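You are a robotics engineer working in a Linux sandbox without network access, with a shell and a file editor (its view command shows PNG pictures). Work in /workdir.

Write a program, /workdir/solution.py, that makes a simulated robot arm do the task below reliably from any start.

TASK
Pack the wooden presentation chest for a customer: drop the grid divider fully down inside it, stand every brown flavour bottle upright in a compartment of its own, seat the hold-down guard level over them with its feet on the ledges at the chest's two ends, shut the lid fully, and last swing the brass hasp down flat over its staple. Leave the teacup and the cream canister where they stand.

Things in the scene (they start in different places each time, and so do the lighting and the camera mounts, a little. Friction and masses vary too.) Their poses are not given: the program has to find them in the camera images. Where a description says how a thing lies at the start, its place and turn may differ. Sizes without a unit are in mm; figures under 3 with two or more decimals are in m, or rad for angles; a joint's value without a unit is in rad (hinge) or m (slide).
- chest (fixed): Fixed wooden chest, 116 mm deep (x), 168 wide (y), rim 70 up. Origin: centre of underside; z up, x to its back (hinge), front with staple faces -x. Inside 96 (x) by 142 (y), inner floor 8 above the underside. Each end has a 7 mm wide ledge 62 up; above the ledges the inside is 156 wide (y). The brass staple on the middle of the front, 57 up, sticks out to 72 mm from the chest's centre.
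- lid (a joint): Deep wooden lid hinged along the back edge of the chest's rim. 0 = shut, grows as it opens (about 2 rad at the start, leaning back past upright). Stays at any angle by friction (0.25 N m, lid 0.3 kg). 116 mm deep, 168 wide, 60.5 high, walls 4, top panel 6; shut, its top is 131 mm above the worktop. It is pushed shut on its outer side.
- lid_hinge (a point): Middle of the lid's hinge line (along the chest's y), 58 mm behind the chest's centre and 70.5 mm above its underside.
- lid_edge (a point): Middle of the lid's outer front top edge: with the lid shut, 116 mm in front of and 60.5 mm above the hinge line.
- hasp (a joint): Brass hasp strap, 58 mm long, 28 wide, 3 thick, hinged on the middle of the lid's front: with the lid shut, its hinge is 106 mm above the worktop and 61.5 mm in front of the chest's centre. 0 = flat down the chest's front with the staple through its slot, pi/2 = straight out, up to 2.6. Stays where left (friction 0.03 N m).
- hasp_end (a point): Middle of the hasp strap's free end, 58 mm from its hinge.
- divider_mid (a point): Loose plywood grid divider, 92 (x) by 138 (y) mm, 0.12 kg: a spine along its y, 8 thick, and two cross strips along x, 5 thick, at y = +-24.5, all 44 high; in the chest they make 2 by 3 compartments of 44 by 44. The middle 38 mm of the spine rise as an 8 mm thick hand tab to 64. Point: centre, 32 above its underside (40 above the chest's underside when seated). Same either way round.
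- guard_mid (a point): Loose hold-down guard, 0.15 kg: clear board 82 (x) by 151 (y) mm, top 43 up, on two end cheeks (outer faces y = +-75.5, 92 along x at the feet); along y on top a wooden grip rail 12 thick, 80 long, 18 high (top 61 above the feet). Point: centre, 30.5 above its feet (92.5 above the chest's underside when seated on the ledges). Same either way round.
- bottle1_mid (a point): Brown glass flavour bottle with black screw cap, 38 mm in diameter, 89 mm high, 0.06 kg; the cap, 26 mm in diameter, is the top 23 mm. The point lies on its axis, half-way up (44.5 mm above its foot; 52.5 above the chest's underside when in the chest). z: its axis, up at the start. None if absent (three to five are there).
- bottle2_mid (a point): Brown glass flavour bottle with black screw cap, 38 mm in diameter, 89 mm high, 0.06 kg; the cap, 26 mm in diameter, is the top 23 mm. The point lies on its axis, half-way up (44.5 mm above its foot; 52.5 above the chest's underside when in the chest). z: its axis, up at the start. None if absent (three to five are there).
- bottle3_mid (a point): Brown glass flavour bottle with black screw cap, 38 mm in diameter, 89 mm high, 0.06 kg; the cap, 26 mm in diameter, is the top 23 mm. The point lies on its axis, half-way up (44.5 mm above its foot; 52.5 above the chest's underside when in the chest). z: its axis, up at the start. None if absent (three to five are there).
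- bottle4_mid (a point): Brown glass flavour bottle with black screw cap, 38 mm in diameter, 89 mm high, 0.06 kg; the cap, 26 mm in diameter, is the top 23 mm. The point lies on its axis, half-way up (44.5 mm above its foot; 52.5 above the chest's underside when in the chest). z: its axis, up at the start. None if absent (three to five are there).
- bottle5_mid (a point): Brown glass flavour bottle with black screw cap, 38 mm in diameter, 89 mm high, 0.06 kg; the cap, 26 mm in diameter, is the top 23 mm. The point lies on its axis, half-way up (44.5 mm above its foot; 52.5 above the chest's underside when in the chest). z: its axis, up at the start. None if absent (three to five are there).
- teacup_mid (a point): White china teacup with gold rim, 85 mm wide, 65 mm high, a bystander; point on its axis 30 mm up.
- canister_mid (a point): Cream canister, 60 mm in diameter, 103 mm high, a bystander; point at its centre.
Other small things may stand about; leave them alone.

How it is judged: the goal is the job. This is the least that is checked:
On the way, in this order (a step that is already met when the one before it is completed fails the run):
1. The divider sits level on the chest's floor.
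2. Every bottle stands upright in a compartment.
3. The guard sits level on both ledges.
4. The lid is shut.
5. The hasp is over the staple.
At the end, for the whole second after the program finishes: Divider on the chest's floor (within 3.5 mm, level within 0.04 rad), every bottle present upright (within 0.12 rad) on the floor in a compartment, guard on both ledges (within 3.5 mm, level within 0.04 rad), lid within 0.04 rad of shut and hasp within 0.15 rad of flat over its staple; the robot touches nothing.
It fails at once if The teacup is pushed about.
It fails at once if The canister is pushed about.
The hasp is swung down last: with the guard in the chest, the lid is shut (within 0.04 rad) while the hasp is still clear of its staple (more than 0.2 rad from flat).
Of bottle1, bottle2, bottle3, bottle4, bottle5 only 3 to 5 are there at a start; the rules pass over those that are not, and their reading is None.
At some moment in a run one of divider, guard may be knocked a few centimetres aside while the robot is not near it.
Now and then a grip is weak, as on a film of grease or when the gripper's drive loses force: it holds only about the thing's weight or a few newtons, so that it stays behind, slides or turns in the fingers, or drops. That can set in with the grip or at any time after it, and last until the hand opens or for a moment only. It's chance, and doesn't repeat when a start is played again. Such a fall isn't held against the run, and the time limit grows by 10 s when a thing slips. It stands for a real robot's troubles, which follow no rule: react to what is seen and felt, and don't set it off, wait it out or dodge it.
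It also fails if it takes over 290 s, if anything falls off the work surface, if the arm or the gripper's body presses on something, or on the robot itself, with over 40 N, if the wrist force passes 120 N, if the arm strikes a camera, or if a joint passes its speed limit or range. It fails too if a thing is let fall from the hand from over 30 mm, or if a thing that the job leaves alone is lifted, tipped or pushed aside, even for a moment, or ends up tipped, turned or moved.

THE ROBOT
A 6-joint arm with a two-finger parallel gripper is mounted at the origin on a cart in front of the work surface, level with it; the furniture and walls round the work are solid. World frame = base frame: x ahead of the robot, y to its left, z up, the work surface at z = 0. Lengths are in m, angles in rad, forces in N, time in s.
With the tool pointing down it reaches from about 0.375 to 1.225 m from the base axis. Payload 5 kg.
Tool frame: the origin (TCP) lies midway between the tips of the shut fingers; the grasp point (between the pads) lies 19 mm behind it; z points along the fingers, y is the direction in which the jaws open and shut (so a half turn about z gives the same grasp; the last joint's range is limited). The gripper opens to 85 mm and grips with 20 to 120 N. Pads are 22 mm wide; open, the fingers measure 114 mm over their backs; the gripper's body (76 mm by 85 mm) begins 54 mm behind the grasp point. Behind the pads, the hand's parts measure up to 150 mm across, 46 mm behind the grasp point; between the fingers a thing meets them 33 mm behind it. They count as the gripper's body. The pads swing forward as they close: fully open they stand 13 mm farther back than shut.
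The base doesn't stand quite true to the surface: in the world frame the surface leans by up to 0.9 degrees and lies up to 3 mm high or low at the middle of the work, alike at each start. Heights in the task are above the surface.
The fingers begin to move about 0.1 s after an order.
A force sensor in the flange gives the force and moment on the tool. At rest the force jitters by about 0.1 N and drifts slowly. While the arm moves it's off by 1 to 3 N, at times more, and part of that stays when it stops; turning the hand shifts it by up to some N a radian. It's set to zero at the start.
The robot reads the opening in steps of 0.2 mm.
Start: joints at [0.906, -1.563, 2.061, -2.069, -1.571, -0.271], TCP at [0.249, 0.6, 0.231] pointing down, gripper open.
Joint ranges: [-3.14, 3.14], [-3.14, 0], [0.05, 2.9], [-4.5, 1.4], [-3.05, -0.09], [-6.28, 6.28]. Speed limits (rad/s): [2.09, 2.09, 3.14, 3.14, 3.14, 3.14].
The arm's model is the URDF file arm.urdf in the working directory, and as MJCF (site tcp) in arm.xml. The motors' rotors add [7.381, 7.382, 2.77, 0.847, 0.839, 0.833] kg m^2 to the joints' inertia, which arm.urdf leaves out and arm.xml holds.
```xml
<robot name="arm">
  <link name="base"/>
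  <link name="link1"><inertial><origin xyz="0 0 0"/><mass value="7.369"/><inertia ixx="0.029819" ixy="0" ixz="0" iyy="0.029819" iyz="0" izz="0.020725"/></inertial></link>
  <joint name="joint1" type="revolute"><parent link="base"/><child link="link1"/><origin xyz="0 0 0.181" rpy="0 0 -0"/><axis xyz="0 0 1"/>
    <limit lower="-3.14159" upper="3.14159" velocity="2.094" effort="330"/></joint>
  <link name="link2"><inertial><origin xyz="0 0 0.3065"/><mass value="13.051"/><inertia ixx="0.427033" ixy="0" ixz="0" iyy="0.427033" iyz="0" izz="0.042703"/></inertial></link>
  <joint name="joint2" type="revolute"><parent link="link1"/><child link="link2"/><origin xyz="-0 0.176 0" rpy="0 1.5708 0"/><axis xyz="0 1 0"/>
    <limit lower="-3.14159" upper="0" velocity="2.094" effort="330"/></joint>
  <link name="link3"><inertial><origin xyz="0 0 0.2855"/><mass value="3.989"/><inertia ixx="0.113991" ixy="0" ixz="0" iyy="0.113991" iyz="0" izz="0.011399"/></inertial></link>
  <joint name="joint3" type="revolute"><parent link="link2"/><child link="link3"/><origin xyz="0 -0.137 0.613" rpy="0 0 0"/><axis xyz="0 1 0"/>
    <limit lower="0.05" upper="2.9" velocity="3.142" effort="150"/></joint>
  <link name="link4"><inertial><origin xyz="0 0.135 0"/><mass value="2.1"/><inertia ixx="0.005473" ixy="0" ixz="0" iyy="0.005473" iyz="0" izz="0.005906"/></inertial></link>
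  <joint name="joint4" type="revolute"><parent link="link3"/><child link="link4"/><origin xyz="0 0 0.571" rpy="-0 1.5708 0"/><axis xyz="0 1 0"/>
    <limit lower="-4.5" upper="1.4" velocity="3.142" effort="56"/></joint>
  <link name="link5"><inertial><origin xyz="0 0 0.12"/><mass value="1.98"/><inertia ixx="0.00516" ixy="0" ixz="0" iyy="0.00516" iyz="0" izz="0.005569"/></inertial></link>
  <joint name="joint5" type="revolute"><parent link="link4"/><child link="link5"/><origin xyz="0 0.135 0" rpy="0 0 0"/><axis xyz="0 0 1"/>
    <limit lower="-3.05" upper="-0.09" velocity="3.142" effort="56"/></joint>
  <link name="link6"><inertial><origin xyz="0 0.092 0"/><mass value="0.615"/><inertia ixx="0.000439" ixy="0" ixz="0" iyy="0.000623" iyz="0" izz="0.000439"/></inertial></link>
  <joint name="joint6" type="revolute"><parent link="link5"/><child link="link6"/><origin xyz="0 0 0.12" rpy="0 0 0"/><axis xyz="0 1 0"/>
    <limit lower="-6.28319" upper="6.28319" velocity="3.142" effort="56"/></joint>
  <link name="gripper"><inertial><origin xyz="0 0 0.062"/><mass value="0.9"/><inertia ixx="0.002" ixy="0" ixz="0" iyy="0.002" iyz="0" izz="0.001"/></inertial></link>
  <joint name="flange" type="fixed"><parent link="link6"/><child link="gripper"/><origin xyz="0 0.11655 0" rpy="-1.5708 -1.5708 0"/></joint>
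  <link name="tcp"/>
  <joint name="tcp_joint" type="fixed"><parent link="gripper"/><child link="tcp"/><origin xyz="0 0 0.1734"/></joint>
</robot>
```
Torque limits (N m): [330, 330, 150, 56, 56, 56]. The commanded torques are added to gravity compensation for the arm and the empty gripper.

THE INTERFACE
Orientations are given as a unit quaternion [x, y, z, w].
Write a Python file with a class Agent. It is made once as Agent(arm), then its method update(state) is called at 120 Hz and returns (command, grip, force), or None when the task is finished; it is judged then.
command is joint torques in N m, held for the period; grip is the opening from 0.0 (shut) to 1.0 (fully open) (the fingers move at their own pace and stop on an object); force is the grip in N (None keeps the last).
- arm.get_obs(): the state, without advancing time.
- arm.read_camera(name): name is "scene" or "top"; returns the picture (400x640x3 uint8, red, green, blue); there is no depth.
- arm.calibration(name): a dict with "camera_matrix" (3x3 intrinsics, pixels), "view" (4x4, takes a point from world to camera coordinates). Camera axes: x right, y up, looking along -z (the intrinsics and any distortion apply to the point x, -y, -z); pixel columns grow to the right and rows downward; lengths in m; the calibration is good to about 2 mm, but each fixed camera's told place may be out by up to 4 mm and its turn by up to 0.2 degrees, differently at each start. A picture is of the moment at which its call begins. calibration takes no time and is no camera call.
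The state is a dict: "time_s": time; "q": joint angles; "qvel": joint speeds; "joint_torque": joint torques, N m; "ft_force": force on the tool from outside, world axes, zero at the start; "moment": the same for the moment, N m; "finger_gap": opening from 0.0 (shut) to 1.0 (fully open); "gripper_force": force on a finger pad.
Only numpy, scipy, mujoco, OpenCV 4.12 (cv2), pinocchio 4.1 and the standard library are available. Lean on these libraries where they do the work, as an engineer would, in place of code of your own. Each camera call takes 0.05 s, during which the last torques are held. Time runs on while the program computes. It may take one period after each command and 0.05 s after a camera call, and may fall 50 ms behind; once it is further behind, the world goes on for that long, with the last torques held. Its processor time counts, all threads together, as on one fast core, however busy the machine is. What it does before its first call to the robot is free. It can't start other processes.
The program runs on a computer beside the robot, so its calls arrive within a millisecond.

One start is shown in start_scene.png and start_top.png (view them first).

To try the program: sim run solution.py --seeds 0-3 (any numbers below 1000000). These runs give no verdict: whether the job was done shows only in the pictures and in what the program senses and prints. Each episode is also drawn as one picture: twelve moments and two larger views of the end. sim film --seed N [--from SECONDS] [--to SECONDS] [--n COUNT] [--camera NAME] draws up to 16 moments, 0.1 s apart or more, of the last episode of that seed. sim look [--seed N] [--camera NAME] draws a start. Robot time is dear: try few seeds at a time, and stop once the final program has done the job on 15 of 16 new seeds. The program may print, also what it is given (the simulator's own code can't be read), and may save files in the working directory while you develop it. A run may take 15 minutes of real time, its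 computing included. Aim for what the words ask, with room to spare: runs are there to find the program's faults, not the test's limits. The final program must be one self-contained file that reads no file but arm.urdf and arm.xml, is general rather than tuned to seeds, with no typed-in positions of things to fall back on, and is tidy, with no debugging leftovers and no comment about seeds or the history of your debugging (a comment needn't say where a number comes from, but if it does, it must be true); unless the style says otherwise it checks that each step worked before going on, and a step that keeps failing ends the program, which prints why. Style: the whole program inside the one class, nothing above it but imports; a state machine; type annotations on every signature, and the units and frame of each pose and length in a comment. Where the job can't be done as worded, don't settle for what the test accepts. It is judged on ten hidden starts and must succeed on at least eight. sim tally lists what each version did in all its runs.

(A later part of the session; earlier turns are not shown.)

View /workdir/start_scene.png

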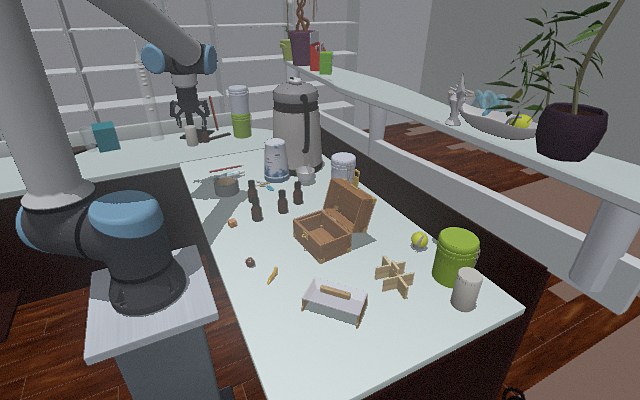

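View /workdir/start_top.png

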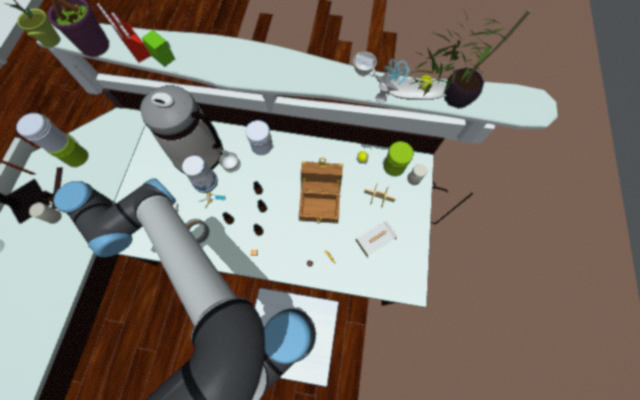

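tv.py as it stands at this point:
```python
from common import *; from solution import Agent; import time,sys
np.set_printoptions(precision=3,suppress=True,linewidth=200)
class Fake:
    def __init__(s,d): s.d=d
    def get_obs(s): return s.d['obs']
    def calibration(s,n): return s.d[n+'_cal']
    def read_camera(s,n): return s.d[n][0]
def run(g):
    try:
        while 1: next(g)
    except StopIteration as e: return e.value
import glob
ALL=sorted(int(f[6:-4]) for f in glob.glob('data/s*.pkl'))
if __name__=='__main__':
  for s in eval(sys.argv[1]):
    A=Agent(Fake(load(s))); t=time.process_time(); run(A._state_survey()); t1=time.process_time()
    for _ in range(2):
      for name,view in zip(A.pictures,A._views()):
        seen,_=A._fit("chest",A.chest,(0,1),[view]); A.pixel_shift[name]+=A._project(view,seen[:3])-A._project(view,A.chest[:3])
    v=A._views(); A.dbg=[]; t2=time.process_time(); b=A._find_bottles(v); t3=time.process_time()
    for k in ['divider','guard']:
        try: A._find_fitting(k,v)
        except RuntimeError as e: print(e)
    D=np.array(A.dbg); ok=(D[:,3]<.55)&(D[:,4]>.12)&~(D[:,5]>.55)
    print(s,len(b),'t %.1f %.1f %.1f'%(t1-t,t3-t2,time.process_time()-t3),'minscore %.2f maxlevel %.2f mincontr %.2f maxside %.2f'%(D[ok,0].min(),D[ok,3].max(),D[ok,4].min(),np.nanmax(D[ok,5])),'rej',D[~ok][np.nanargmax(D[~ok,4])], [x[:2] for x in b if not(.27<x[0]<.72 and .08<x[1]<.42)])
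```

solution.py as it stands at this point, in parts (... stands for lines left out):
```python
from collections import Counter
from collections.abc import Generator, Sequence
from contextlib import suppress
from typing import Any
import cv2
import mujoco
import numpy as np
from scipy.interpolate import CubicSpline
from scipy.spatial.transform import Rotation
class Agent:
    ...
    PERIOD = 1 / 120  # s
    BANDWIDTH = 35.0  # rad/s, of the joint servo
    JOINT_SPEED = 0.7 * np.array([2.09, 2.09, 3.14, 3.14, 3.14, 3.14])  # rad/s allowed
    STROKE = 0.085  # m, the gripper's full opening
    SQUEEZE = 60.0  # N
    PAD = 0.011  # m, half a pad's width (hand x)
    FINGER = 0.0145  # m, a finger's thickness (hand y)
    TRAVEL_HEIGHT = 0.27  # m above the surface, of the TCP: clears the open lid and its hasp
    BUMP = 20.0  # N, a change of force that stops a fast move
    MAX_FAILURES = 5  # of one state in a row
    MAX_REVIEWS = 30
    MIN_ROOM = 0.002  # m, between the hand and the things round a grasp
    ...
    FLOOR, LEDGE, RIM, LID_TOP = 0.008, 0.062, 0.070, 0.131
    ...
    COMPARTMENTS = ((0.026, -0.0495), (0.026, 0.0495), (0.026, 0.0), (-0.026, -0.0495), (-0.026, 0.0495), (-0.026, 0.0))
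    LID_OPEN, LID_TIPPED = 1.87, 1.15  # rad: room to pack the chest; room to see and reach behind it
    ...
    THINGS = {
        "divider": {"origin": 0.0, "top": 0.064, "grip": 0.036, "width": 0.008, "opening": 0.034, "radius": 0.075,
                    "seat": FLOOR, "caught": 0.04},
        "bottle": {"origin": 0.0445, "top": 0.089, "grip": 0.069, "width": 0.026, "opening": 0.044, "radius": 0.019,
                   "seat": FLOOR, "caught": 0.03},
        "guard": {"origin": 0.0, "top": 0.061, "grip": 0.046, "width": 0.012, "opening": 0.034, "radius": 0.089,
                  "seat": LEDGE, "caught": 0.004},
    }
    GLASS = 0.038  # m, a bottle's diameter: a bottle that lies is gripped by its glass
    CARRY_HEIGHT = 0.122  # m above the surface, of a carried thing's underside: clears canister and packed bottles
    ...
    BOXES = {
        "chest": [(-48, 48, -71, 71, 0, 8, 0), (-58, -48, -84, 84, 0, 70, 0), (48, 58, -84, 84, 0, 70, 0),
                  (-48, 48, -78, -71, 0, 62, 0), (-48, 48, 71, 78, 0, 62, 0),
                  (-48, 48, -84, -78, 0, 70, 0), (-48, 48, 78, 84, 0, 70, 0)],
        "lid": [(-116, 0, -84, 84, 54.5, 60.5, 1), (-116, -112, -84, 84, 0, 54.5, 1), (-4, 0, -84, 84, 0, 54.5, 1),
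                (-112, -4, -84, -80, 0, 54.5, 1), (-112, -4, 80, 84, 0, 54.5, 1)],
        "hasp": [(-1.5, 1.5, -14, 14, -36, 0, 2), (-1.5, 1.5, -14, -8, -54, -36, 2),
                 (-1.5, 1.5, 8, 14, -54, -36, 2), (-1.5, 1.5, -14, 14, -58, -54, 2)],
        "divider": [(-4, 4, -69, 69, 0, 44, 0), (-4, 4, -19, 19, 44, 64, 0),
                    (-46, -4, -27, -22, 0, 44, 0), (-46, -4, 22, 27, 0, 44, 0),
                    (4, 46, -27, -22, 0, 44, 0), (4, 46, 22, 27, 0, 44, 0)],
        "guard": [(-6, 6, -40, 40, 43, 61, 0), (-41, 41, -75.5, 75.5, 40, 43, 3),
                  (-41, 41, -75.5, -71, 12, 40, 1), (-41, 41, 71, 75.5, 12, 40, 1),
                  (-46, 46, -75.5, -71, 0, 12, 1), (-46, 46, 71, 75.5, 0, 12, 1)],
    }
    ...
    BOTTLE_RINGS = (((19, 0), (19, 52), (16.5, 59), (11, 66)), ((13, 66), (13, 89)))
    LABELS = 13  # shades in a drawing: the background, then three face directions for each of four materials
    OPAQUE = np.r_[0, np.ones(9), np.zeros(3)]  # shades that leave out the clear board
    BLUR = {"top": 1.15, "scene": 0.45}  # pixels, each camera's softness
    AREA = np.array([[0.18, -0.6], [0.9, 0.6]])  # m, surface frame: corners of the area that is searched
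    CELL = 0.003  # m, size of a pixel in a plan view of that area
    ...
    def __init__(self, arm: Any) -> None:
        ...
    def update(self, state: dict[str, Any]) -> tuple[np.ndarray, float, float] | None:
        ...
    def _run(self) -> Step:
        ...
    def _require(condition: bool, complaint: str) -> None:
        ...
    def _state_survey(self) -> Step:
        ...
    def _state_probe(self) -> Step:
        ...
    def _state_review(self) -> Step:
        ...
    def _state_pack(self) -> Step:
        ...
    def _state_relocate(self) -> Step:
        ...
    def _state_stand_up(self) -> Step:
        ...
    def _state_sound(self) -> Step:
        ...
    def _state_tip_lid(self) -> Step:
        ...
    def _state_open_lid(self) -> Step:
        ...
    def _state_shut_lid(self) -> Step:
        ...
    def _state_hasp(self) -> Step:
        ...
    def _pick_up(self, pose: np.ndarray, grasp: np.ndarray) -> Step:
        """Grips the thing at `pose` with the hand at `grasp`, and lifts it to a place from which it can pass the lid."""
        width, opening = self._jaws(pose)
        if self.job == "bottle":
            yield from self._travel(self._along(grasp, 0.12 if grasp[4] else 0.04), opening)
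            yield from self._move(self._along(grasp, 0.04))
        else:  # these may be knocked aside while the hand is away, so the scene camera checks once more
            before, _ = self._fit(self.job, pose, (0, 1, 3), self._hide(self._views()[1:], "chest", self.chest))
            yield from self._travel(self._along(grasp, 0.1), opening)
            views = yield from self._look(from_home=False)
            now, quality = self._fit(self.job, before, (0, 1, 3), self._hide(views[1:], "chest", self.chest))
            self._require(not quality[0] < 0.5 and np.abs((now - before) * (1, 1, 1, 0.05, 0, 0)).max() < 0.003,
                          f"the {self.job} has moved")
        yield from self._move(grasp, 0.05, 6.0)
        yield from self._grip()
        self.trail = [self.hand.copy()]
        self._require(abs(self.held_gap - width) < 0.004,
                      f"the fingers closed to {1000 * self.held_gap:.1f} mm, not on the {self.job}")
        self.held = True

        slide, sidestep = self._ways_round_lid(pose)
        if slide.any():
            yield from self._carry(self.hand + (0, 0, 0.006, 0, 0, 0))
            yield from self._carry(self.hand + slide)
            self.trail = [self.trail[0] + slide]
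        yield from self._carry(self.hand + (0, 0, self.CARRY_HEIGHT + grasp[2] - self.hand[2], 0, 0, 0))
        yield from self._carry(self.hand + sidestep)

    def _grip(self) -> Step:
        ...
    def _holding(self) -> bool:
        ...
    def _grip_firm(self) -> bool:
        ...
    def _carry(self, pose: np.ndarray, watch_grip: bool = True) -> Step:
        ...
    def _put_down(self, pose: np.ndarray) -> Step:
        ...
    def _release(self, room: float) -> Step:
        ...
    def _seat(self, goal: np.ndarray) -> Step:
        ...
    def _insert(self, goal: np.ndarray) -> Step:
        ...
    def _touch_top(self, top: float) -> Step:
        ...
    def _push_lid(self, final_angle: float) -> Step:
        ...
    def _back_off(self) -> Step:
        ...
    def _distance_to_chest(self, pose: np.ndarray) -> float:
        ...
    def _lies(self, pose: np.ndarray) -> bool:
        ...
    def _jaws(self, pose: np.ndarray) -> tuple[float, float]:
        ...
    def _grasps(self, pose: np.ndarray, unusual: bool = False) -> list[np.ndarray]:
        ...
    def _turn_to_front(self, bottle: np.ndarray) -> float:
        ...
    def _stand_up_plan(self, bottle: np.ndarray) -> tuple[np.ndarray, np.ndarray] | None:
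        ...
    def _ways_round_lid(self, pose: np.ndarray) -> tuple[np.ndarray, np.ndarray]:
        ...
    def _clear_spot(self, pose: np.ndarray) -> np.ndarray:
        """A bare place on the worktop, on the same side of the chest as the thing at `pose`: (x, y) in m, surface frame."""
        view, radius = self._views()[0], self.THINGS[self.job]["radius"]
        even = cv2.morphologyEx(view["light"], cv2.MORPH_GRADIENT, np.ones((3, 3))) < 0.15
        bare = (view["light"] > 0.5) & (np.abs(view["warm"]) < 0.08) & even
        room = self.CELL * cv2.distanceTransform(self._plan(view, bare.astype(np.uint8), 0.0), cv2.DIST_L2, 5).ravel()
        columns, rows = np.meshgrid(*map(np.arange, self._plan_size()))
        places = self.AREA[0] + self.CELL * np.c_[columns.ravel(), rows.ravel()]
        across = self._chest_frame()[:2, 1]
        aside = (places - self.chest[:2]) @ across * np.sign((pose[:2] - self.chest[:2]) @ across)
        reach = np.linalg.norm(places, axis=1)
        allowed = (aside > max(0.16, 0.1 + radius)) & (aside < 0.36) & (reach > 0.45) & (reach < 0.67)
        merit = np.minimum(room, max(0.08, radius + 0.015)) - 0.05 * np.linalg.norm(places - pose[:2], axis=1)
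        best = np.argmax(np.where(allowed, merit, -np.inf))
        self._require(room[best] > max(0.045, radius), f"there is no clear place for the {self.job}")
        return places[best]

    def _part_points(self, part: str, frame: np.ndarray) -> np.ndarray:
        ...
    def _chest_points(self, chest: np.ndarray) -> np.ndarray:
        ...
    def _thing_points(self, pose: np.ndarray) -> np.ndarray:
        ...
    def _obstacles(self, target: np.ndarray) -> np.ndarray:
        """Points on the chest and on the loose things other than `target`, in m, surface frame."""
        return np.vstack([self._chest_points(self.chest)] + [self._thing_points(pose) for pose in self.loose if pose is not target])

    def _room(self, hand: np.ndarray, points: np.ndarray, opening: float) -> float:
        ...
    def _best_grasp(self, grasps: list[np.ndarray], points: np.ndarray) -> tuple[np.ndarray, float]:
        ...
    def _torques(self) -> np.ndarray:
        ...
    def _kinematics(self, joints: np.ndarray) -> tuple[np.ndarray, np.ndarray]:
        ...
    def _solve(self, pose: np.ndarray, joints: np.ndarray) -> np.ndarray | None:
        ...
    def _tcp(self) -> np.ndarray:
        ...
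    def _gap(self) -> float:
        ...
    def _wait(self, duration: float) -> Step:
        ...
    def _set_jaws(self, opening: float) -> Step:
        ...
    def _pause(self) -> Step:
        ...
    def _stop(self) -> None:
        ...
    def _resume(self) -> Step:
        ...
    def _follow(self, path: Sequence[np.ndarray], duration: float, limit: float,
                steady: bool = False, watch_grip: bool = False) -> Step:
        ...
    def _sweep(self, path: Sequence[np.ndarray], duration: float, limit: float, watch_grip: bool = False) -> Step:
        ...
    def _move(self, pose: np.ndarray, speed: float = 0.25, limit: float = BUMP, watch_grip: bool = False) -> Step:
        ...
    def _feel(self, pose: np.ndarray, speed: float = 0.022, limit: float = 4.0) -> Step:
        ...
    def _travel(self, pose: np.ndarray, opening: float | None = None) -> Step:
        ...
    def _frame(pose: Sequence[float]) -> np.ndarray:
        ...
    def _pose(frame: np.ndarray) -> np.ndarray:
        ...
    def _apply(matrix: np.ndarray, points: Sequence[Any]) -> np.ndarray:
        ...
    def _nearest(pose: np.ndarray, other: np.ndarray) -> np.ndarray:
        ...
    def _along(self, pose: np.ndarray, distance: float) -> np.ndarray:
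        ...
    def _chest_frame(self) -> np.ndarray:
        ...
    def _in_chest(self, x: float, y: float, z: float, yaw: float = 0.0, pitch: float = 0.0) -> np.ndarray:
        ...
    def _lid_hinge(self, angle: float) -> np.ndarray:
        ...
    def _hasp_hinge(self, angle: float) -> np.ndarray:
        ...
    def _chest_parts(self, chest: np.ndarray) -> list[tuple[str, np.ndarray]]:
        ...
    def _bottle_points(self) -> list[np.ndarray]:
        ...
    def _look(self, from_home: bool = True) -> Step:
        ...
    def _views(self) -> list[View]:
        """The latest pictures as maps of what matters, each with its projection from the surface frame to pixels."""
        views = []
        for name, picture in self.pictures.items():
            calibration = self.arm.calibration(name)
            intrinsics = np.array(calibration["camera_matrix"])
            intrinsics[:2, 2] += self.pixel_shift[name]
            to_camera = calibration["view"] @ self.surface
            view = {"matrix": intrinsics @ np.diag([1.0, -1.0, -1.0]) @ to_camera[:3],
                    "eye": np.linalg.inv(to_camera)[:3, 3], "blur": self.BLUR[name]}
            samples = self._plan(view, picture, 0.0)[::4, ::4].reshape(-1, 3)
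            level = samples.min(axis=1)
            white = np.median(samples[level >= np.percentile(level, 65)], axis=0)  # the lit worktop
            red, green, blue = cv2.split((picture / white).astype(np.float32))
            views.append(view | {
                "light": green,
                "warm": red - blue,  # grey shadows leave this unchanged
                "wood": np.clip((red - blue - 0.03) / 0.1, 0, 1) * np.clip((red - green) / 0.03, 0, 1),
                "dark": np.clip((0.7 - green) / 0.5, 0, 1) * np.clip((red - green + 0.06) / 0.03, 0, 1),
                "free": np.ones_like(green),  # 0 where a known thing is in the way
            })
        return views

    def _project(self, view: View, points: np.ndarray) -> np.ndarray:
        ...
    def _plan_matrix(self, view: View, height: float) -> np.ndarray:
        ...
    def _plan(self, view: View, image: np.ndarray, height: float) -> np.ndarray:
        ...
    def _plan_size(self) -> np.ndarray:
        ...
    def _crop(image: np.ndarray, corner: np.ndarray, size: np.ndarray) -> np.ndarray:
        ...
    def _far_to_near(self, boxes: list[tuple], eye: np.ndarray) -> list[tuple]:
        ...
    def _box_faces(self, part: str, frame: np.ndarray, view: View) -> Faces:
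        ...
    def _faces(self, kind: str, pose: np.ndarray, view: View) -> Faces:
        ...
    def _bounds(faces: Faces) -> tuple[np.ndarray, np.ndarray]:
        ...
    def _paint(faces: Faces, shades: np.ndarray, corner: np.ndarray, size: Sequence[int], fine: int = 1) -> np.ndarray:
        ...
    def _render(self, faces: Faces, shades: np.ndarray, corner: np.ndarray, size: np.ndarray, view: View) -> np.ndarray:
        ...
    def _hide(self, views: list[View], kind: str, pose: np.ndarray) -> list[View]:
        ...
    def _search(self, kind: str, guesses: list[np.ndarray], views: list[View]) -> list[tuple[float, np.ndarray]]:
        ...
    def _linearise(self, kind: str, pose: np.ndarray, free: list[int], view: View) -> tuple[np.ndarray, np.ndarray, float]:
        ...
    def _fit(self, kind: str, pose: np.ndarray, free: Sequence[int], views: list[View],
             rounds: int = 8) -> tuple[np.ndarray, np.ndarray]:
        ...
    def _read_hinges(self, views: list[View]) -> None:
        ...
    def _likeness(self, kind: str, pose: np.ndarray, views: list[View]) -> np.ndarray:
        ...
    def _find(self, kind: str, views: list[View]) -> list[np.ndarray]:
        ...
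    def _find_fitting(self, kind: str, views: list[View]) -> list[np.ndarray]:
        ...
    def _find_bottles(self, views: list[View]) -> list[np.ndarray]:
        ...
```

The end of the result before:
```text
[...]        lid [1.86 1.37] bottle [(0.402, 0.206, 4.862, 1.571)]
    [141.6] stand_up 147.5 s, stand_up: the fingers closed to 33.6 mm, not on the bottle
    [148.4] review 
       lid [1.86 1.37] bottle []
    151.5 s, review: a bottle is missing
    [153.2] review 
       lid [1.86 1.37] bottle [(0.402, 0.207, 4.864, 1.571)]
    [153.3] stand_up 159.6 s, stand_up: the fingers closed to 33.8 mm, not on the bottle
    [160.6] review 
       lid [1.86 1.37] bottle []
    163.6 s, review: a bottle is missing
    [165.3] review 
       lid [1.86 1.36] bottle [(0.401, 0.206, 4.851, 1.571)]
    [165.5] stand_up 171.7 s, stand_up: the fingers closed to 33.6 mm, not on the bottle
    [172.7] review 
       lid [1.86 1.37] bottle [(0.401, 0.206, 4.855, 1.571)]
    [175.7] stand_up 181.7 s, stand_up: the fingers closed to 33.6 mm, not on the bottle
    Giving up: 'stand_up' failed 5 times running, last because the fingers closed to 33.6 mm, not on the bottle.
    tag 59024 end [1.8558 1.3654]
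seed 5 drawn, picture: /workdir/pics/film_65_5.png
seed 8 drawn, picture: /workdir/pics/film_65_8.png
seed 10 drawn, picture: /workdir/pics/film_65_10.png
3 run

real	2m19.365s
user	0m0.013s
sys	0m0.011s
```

```bash
cd /workdir; cat > ts.py <<'E'
from tv import *
def mk(sh):
    d=load(0); d=dict(d,top_cal=sh['cal']['top'],scene_cal=sh['cal']['scene'])
    A=Agent(Fake(d)); A.pictures=sh['pictures']; A.surface=sh['surface']; A.pixel_shift=sh['shift']; A.chest=sh['chest'].copy(); A.upset=True; A.job='bottle'; return A
if __name__=='__main__':
  ims=[]
  for tag,ts in [(59024,[52,81,95,127,130,151]),(51552,[51,91]),(66712,[52,95])]:
    L,S=pickle.load(open(f'data/run_{tag}.pkl','rb'))
    for t in ts:
        sh=min(S,key=lambda s:abs(s['t']-t)); A=mk(sh); V=A._views(); A._read_hinges(V); v=A._hide(V,'chest',A.chest)
        ly=[np.array([0,0,.019,y,np.pi/2,0]) for y in np.arange(12)*np.pi/6]
        f=A._search('bottle',ly,v[:1]); print(tag,round(sh['t']))
        for i,(sc,p) in enumerate(f[:12]):
            if p[0]<.7 and 0.05<p[1]<.42:
                for g in (p,p+(0,0,0,np.pi,0,0),np.r_[p[:2]-.01,.0445,0,0,0]):
                    q,_=A._fit('bottle',g,(0,1,3) if g[4] else (0,1),v,5); print('   ',i,round(sc,2),q[[0,1,3,4]],A._likeness('bottle',q,v))
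        ims.append(np.vstack([cv2.resize(sh['pictures']['top'][160:250,220:320,::-1],None,fx=4,fy=4,interpolation=cv2.INTER_CUBIC),cv2.resize(sh['pictures']['scene'][170:240,235:335,::-1],None,fx=4,fy=4,interpolation=cv2.INTER_CUBIC)]))
  cv2.imwrite('pics/a.png',np.vstack([np.hstack(ims[:5]),np.hstack(ims[5:10])]))
E
python3 ts.py
```

View /workdir/pics/a.png

```text
59024 53
    10 0.45 [0.588 0.174 1.855 1.571] [0.972 0.935]
    10 0.45 [0.589 0.171 5.128 1.571] [0.874 0.787]
    10 0.45 [0.576 0.163 0.    0.   ] [0.386 0.   ]
59024 82
    9 0.45 [0.588 0.174 1.856 1.571] [0.973 0.932]
    9 0.45 [0.589 0.171 5.129 1.571] [0.869 0.787]
    9 0.45 [0.576 0.163 0.    0.   ] [0.384 0.   ]
59024 96
59024 127
59024 129
59024 152
51552 52
    1 0.59 [0.512 0.178 4.004 1.571] [0.967 0.961]
    1 0.59 [0.516 0.182 7.291 1.571] [0.862 0.947]
    1 0.59 [0.502 0.17  0.    0.   ] [0.595 0.   ]
51552 91
    0 0.62 [0.423 0.227 4.532 1.571] [0.961 0.954]
    0 0.62 [0.424 0.233 7.723 1.571] [0.87  0.816]
    0 0.62 [0.415 0.216 0.    0.   ] [0.492 0.585]
66712 53
66712 93
    4 0.54 [0.484 0.16  1.573 1.571] [0.835   nan]
    4 0.54 [0.482 0.151 4.607 1.571] [0.966   nan]
    4 0.54 [0.477 0.159 0.    0.   ] [0.559 0.   ]
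```

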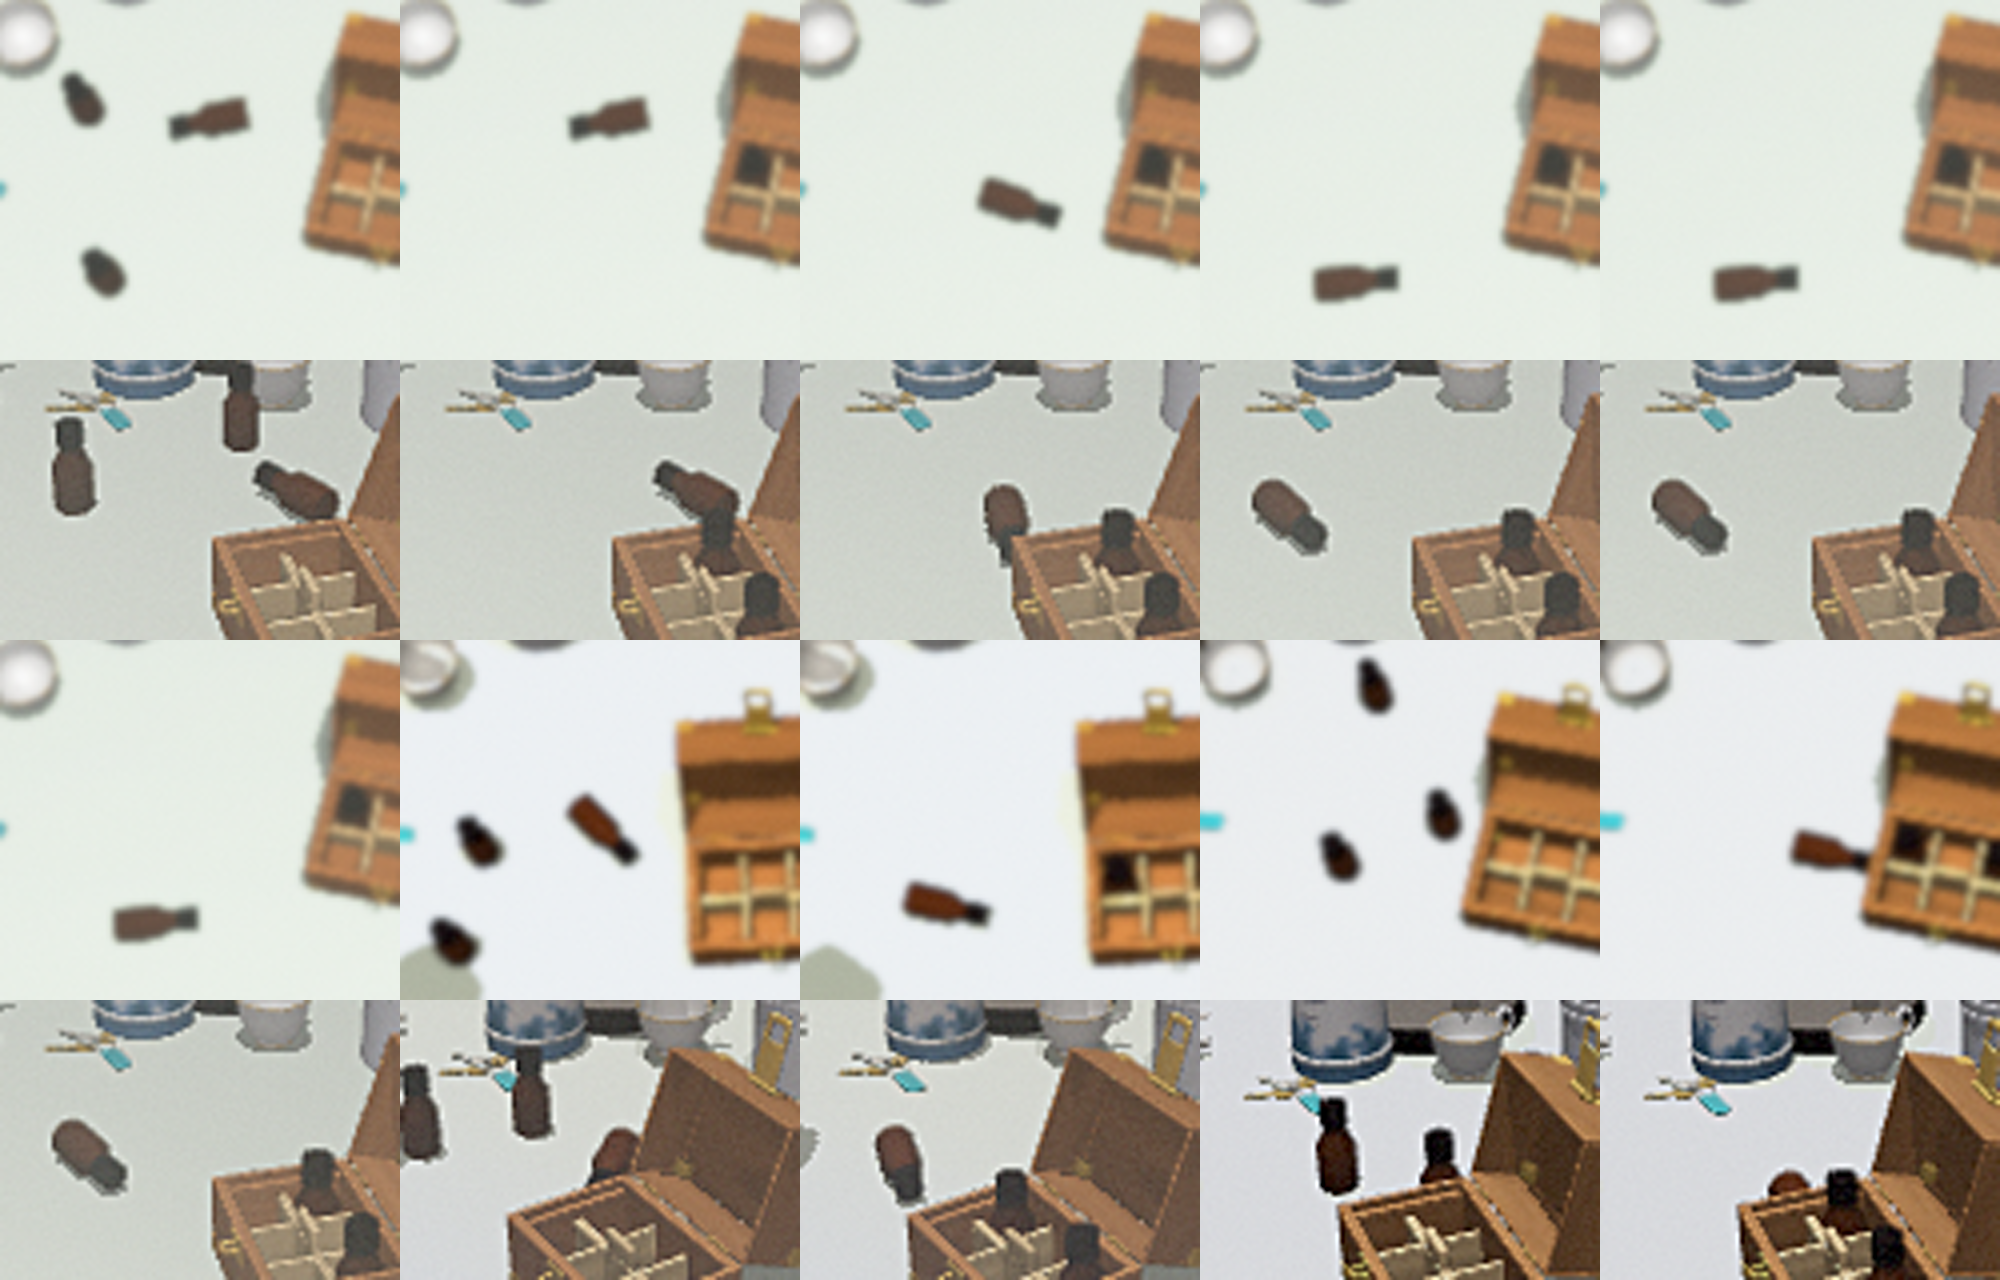

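```bash
cd /workdir; python3 - <<'E'
s=open('solution.py').read()
def rep(a,b):
    global s
    assert s.count(a)==1,a
    s=s.replace(a,b)
rep('''                "dark": np.clip((0.7 - green) / 0.5, 0, 1) * np.clip((red - green + 0.06) / 0.03, 0, 1),
''','''                "dark": np.clip(cv2.morphologyEx(green, cv2.MORPH_BLACKHAT, np.ones((15, 15))) / 0.5, 0, 1)
                * np.clip((0.7 - green) / 0.3, 0, 1),  # dark patches no wider than a bottle
''')
rep("self._require(abs(self.held_gap - width) < 0.004,","self._require(0.7 * width - 0.001 < self.held_gap < width + 0.003,")
rep('''        across = self._chest_frame()[:2, 1]
        aside = (places - self.chest[:2]) @ across * np.sign((pose[:2] - self.chest[:2]) @ across)
''','''        axes = self._chest_frame()[:2, :2]
        behind, aside = ((places - self.chest[:2]) @ axes).T
        aside *= np.sign((pose[:2] - self.chest[:2]) @ axes[:, 1])
''')
rep('''& (reach < 0.67)
''','''& (reach < 0.67)
        if self._lies(pose):  # the hand will lean from there towards the chest's front
            allowed &= (aside > 0.24) & (behind < 0.04)
''')
rep('''        """Points on the chest and on the loose things other than `target`, in m, surface frame."""
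        return np.vstack([self._chest_points(self.chest)] + [self._thing_points(pose) for pose in self.loose if pose is not target])
''','''        """Points on the chest and on the other things of the kind of `target`, in m, surface frame."""
        others = [pose for pose in self.loose if pose is not target]
        if self.job == "bottle":
            middle = self.FLOOR + self.THINGS["bottle"]["origin"]
            others += [self._in_chest(*self.COMPARTMENTS[index], middle) for index in self.filled]
        return np.vstack([self._chest_points(self.chest)] + [self._thing_points(pose) for pose in others])
''')
open('solution.py','w').write(s)
E
python3 ts.py | grep -v "^   .* 0\.   \]"; cat > tb2.py <<'E'
from tv import *
from multiprocessing import Pool
def one(s):
    A=Agent(Fake(load(s))); run(A._state_survey())
    for _ in range(2):
      for name,view in zip(A.pictures,A._views()):
        seen,_=A._fit("chest",A.chest,(0,1),[view]); A.pixel_shift[name]+=A._project(view,seen[:3])-A._project(view,A.chest[:3])
    V=A._views(); v=A._hide(V,'chest',A.chest)
    n=len(A._find('bottle',V)); A.upset=True; b=A._find('bottle',V)
    f=A._search("bottle",[np.array([0,0,.0445,0,0,0])],v[:1])
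    rank=max(int(np.argmin([np.linalg.norm(g[:2]-p[:2]) for _,g in f])) for p in b)
    return f'{s}:{n},{len(b)} r{rank} {f[rank][0]:.2f}'+str([p for p in b if p[4] or not(.27<p[0]<.72 and .08<p[1]<.42)] or '')
print(' | '.join(Pool(4).map(one,ALL)))
E
OMP_NUM_THREADS=1 python3 tb2.py
```

```text
59024 53
    0 0.63 [0.588 0.174 1.855 1.571] [0.972 0.935]
    0 0.63 [0.589 0.171 5.128 1.571] [0.874 0.787]
    1 0.46 [0.595 0.311 3.778 1.571] [0.8   0.372]
    1 0.46 [0.6   0.315 6.913 1.571] [0.751 0.362]
    3 0.39 [0.415 0.285 1.173 1.571] [0.   0.69]
    3 0.39 [0.409 0.275 4.296 1.571] [0.    0.626]
    5 0.34 [0.421 0.249 5.239 1.571] [0.    0.255]
    5 0.34 [0.429 0.248 8.229 1.571] [0. 0.]
59024 82
    0 0.63 [0.588 0.174 1.856 1.571] [0.973 0.932]
    0 0.63 [0.589 0.171 5.129 1.571] [0.869 0.787]
    11 0.24 [0.596 0.13  4.844 1.571] [0.    0.779]
    11 0.24 [0.596 0.131 7.776 1.571] [0.    0.619]
59024 96
    0 0.6 [0.492 0.149 4.42  1.571] [0.976 0.951]
    0 0.6 [0.493 0.155 7.509 1.571] [0.89  0.737]
    3 0.33 [0.487 0.135 4.408 1.571] [0.723 0.811]
    3 0.33 [0.487 0.13  7.434 1.571] [0.463 0.341]
59024 127
    0 0.62 [0.402 0.206 4.854 1.571] [0.943 0.945]
    0 0.62 [0.401 0.213 7.917 1.571] [0.857 0.808]
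    3 0.34 [0.414 0.237 1.077 1.571] [0.451 0.307]
    3 0.34 [0.413 0.234 4.161 1.571] [0.    0.177]
59024 129
    0 0.62 [0.402 0.206 4.857 1.571] [0.946 0.942]
    0 0.62 [0.401 0.213 7.918 1.571] [0.858 0.808]
    3 0.34 [0.414 0.239 1.093 1.571] [0.442 0.316]
    3 0.34 [0.413 0.234 4.143 1.571] [0.    0.175]
59024 152
    0 0.62 [0.401 0.206 4.842 1.571] [0.938 0.944]
    0 0.62 [0.4   0.213 7.917 1.571] [0.848 0.811]
    3 0.34 [0.413 0.237 1.089 1.571] [0.458 0.321]
    3 0.34 [0.416 0.235 4.196 1.571] [0. 0.]
51552 52
    0 0.67 [0.512 0.178 4.004 1.571] [0.967 0.961]
    0 0.67 [0.516 0.182 7.291 1.571] [0.862 0.947]
    5 0.48 [0.383 0.338 1.174 1.571] [0.659 0.612]
    5 0.48 [0.379 0.33  4.327 1.571] [0.564 0.562]
    6 0.47 [0.37  0.31  4.255 1.571] [0.659 0.532]
    6 0.47 [0.373 0.316 7.324 1.571] [0.595 0.471]
    7 0.47 [0.504 0.322 0.653 1.571] [0.772 0.389]
    7 0.47 [0.499 0.317 3.78  1.571] [0.669 0.223]
51552 91
    0 0.68 [0.423 0.227 4.532 1.571] [0.961 0.954]
    0 0.68 [0.424 0.233 7.723 1.571] [0.87  0.816]
66712 53
    5 0.5 [0.661 0.243 3.63  1.571] [0.791   nan]
    5 0.5 [0.672 0.249 6.73  1.571] [0.754   nan]
    6 0.44 [0.542 0.157 0.517 1.571] [0.749   nan]
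    6 0.44 [0.533 0.152 3.708 1.571] [0.666   nan]
    7 0.43 [0.484 0.261 0.606 1.571] [0.737 0.363]
    10 0.39 [0.519 0.119 4.415 1.571] [0.66  nan]
    10 0.39 [0.518 0.123 7.404 1.571] [0.511   nan]
66712 93
    1 0.61 [0.482 0.148 4.592 1.571] [0.963   nan]
    1 0.61 [0.484 0.151 7.887 1.571] [0.818   nan]
0:4,4 r3 0.70 | 1:5,5 r4 0.66 | 2:5,5 r4 0.64 | 3:5,5 r4 0.59 | 4:4,4 r3 0.62 | 5:3,3 r2 0.63 | 6:4,4 r3 0.64 | 7:5,5 r4 0.64 | 8:3,3 r2 0.66 | 9:3,3 r2 0.64 | 10:3,3 r2 0.62 | 11:3,3 r2 0.68 | 12:2,2 r1 0.70 | 13:5,5 r4 0.57 | 14:5,5 r4 0.65 | 15:3,3 r2 0.65 | 16:5,5 r5 0.61 | 17:4,4 r3 0.69 | 18:5,5 r4 0.64 | 19:5,5 r4 0.56 | 20:4,4 r3 0.64 | 21:4,4 r3 0.59 | 22:4,4 r3 0.65 | 23:5,5 r4 0.69 | 100:4,4 r3 0.64 | 104:5,5 r4 0.67 | 106:4,4 r3 0.70 | 108:5,5 r4 0.70 | 110:5,5 r4 0.67 | 111:5,5 r4 0.67 | 115:3,3 r2 0.54 | 121:5,5 r4 0.56 | 123:3,3 r2 0.74 | 128:3,3 r2 0.49 | 133:4,4 r3 0.59 | 138:4,4 r3 0.56 | 140:3,3 r2 0.75 | 141:5,5 r4 0.62 | 146:5,5 r5 0.64 | 150:5,5 r4 0.57 | 151:5,5 r4 0.56 | 155:2,2 r1 0.65 | 157:3,3 r2 0.66 | 159:3,3 r2 0.65 | 203:5,5 r4 0.68 | 208:3,3 r2 0.63 | 227:5,5 r4 0.64 | 235:4,4 r3 0.57 | 241:5,5 r4 0.61 | 258:4,4 r3 0.68
```

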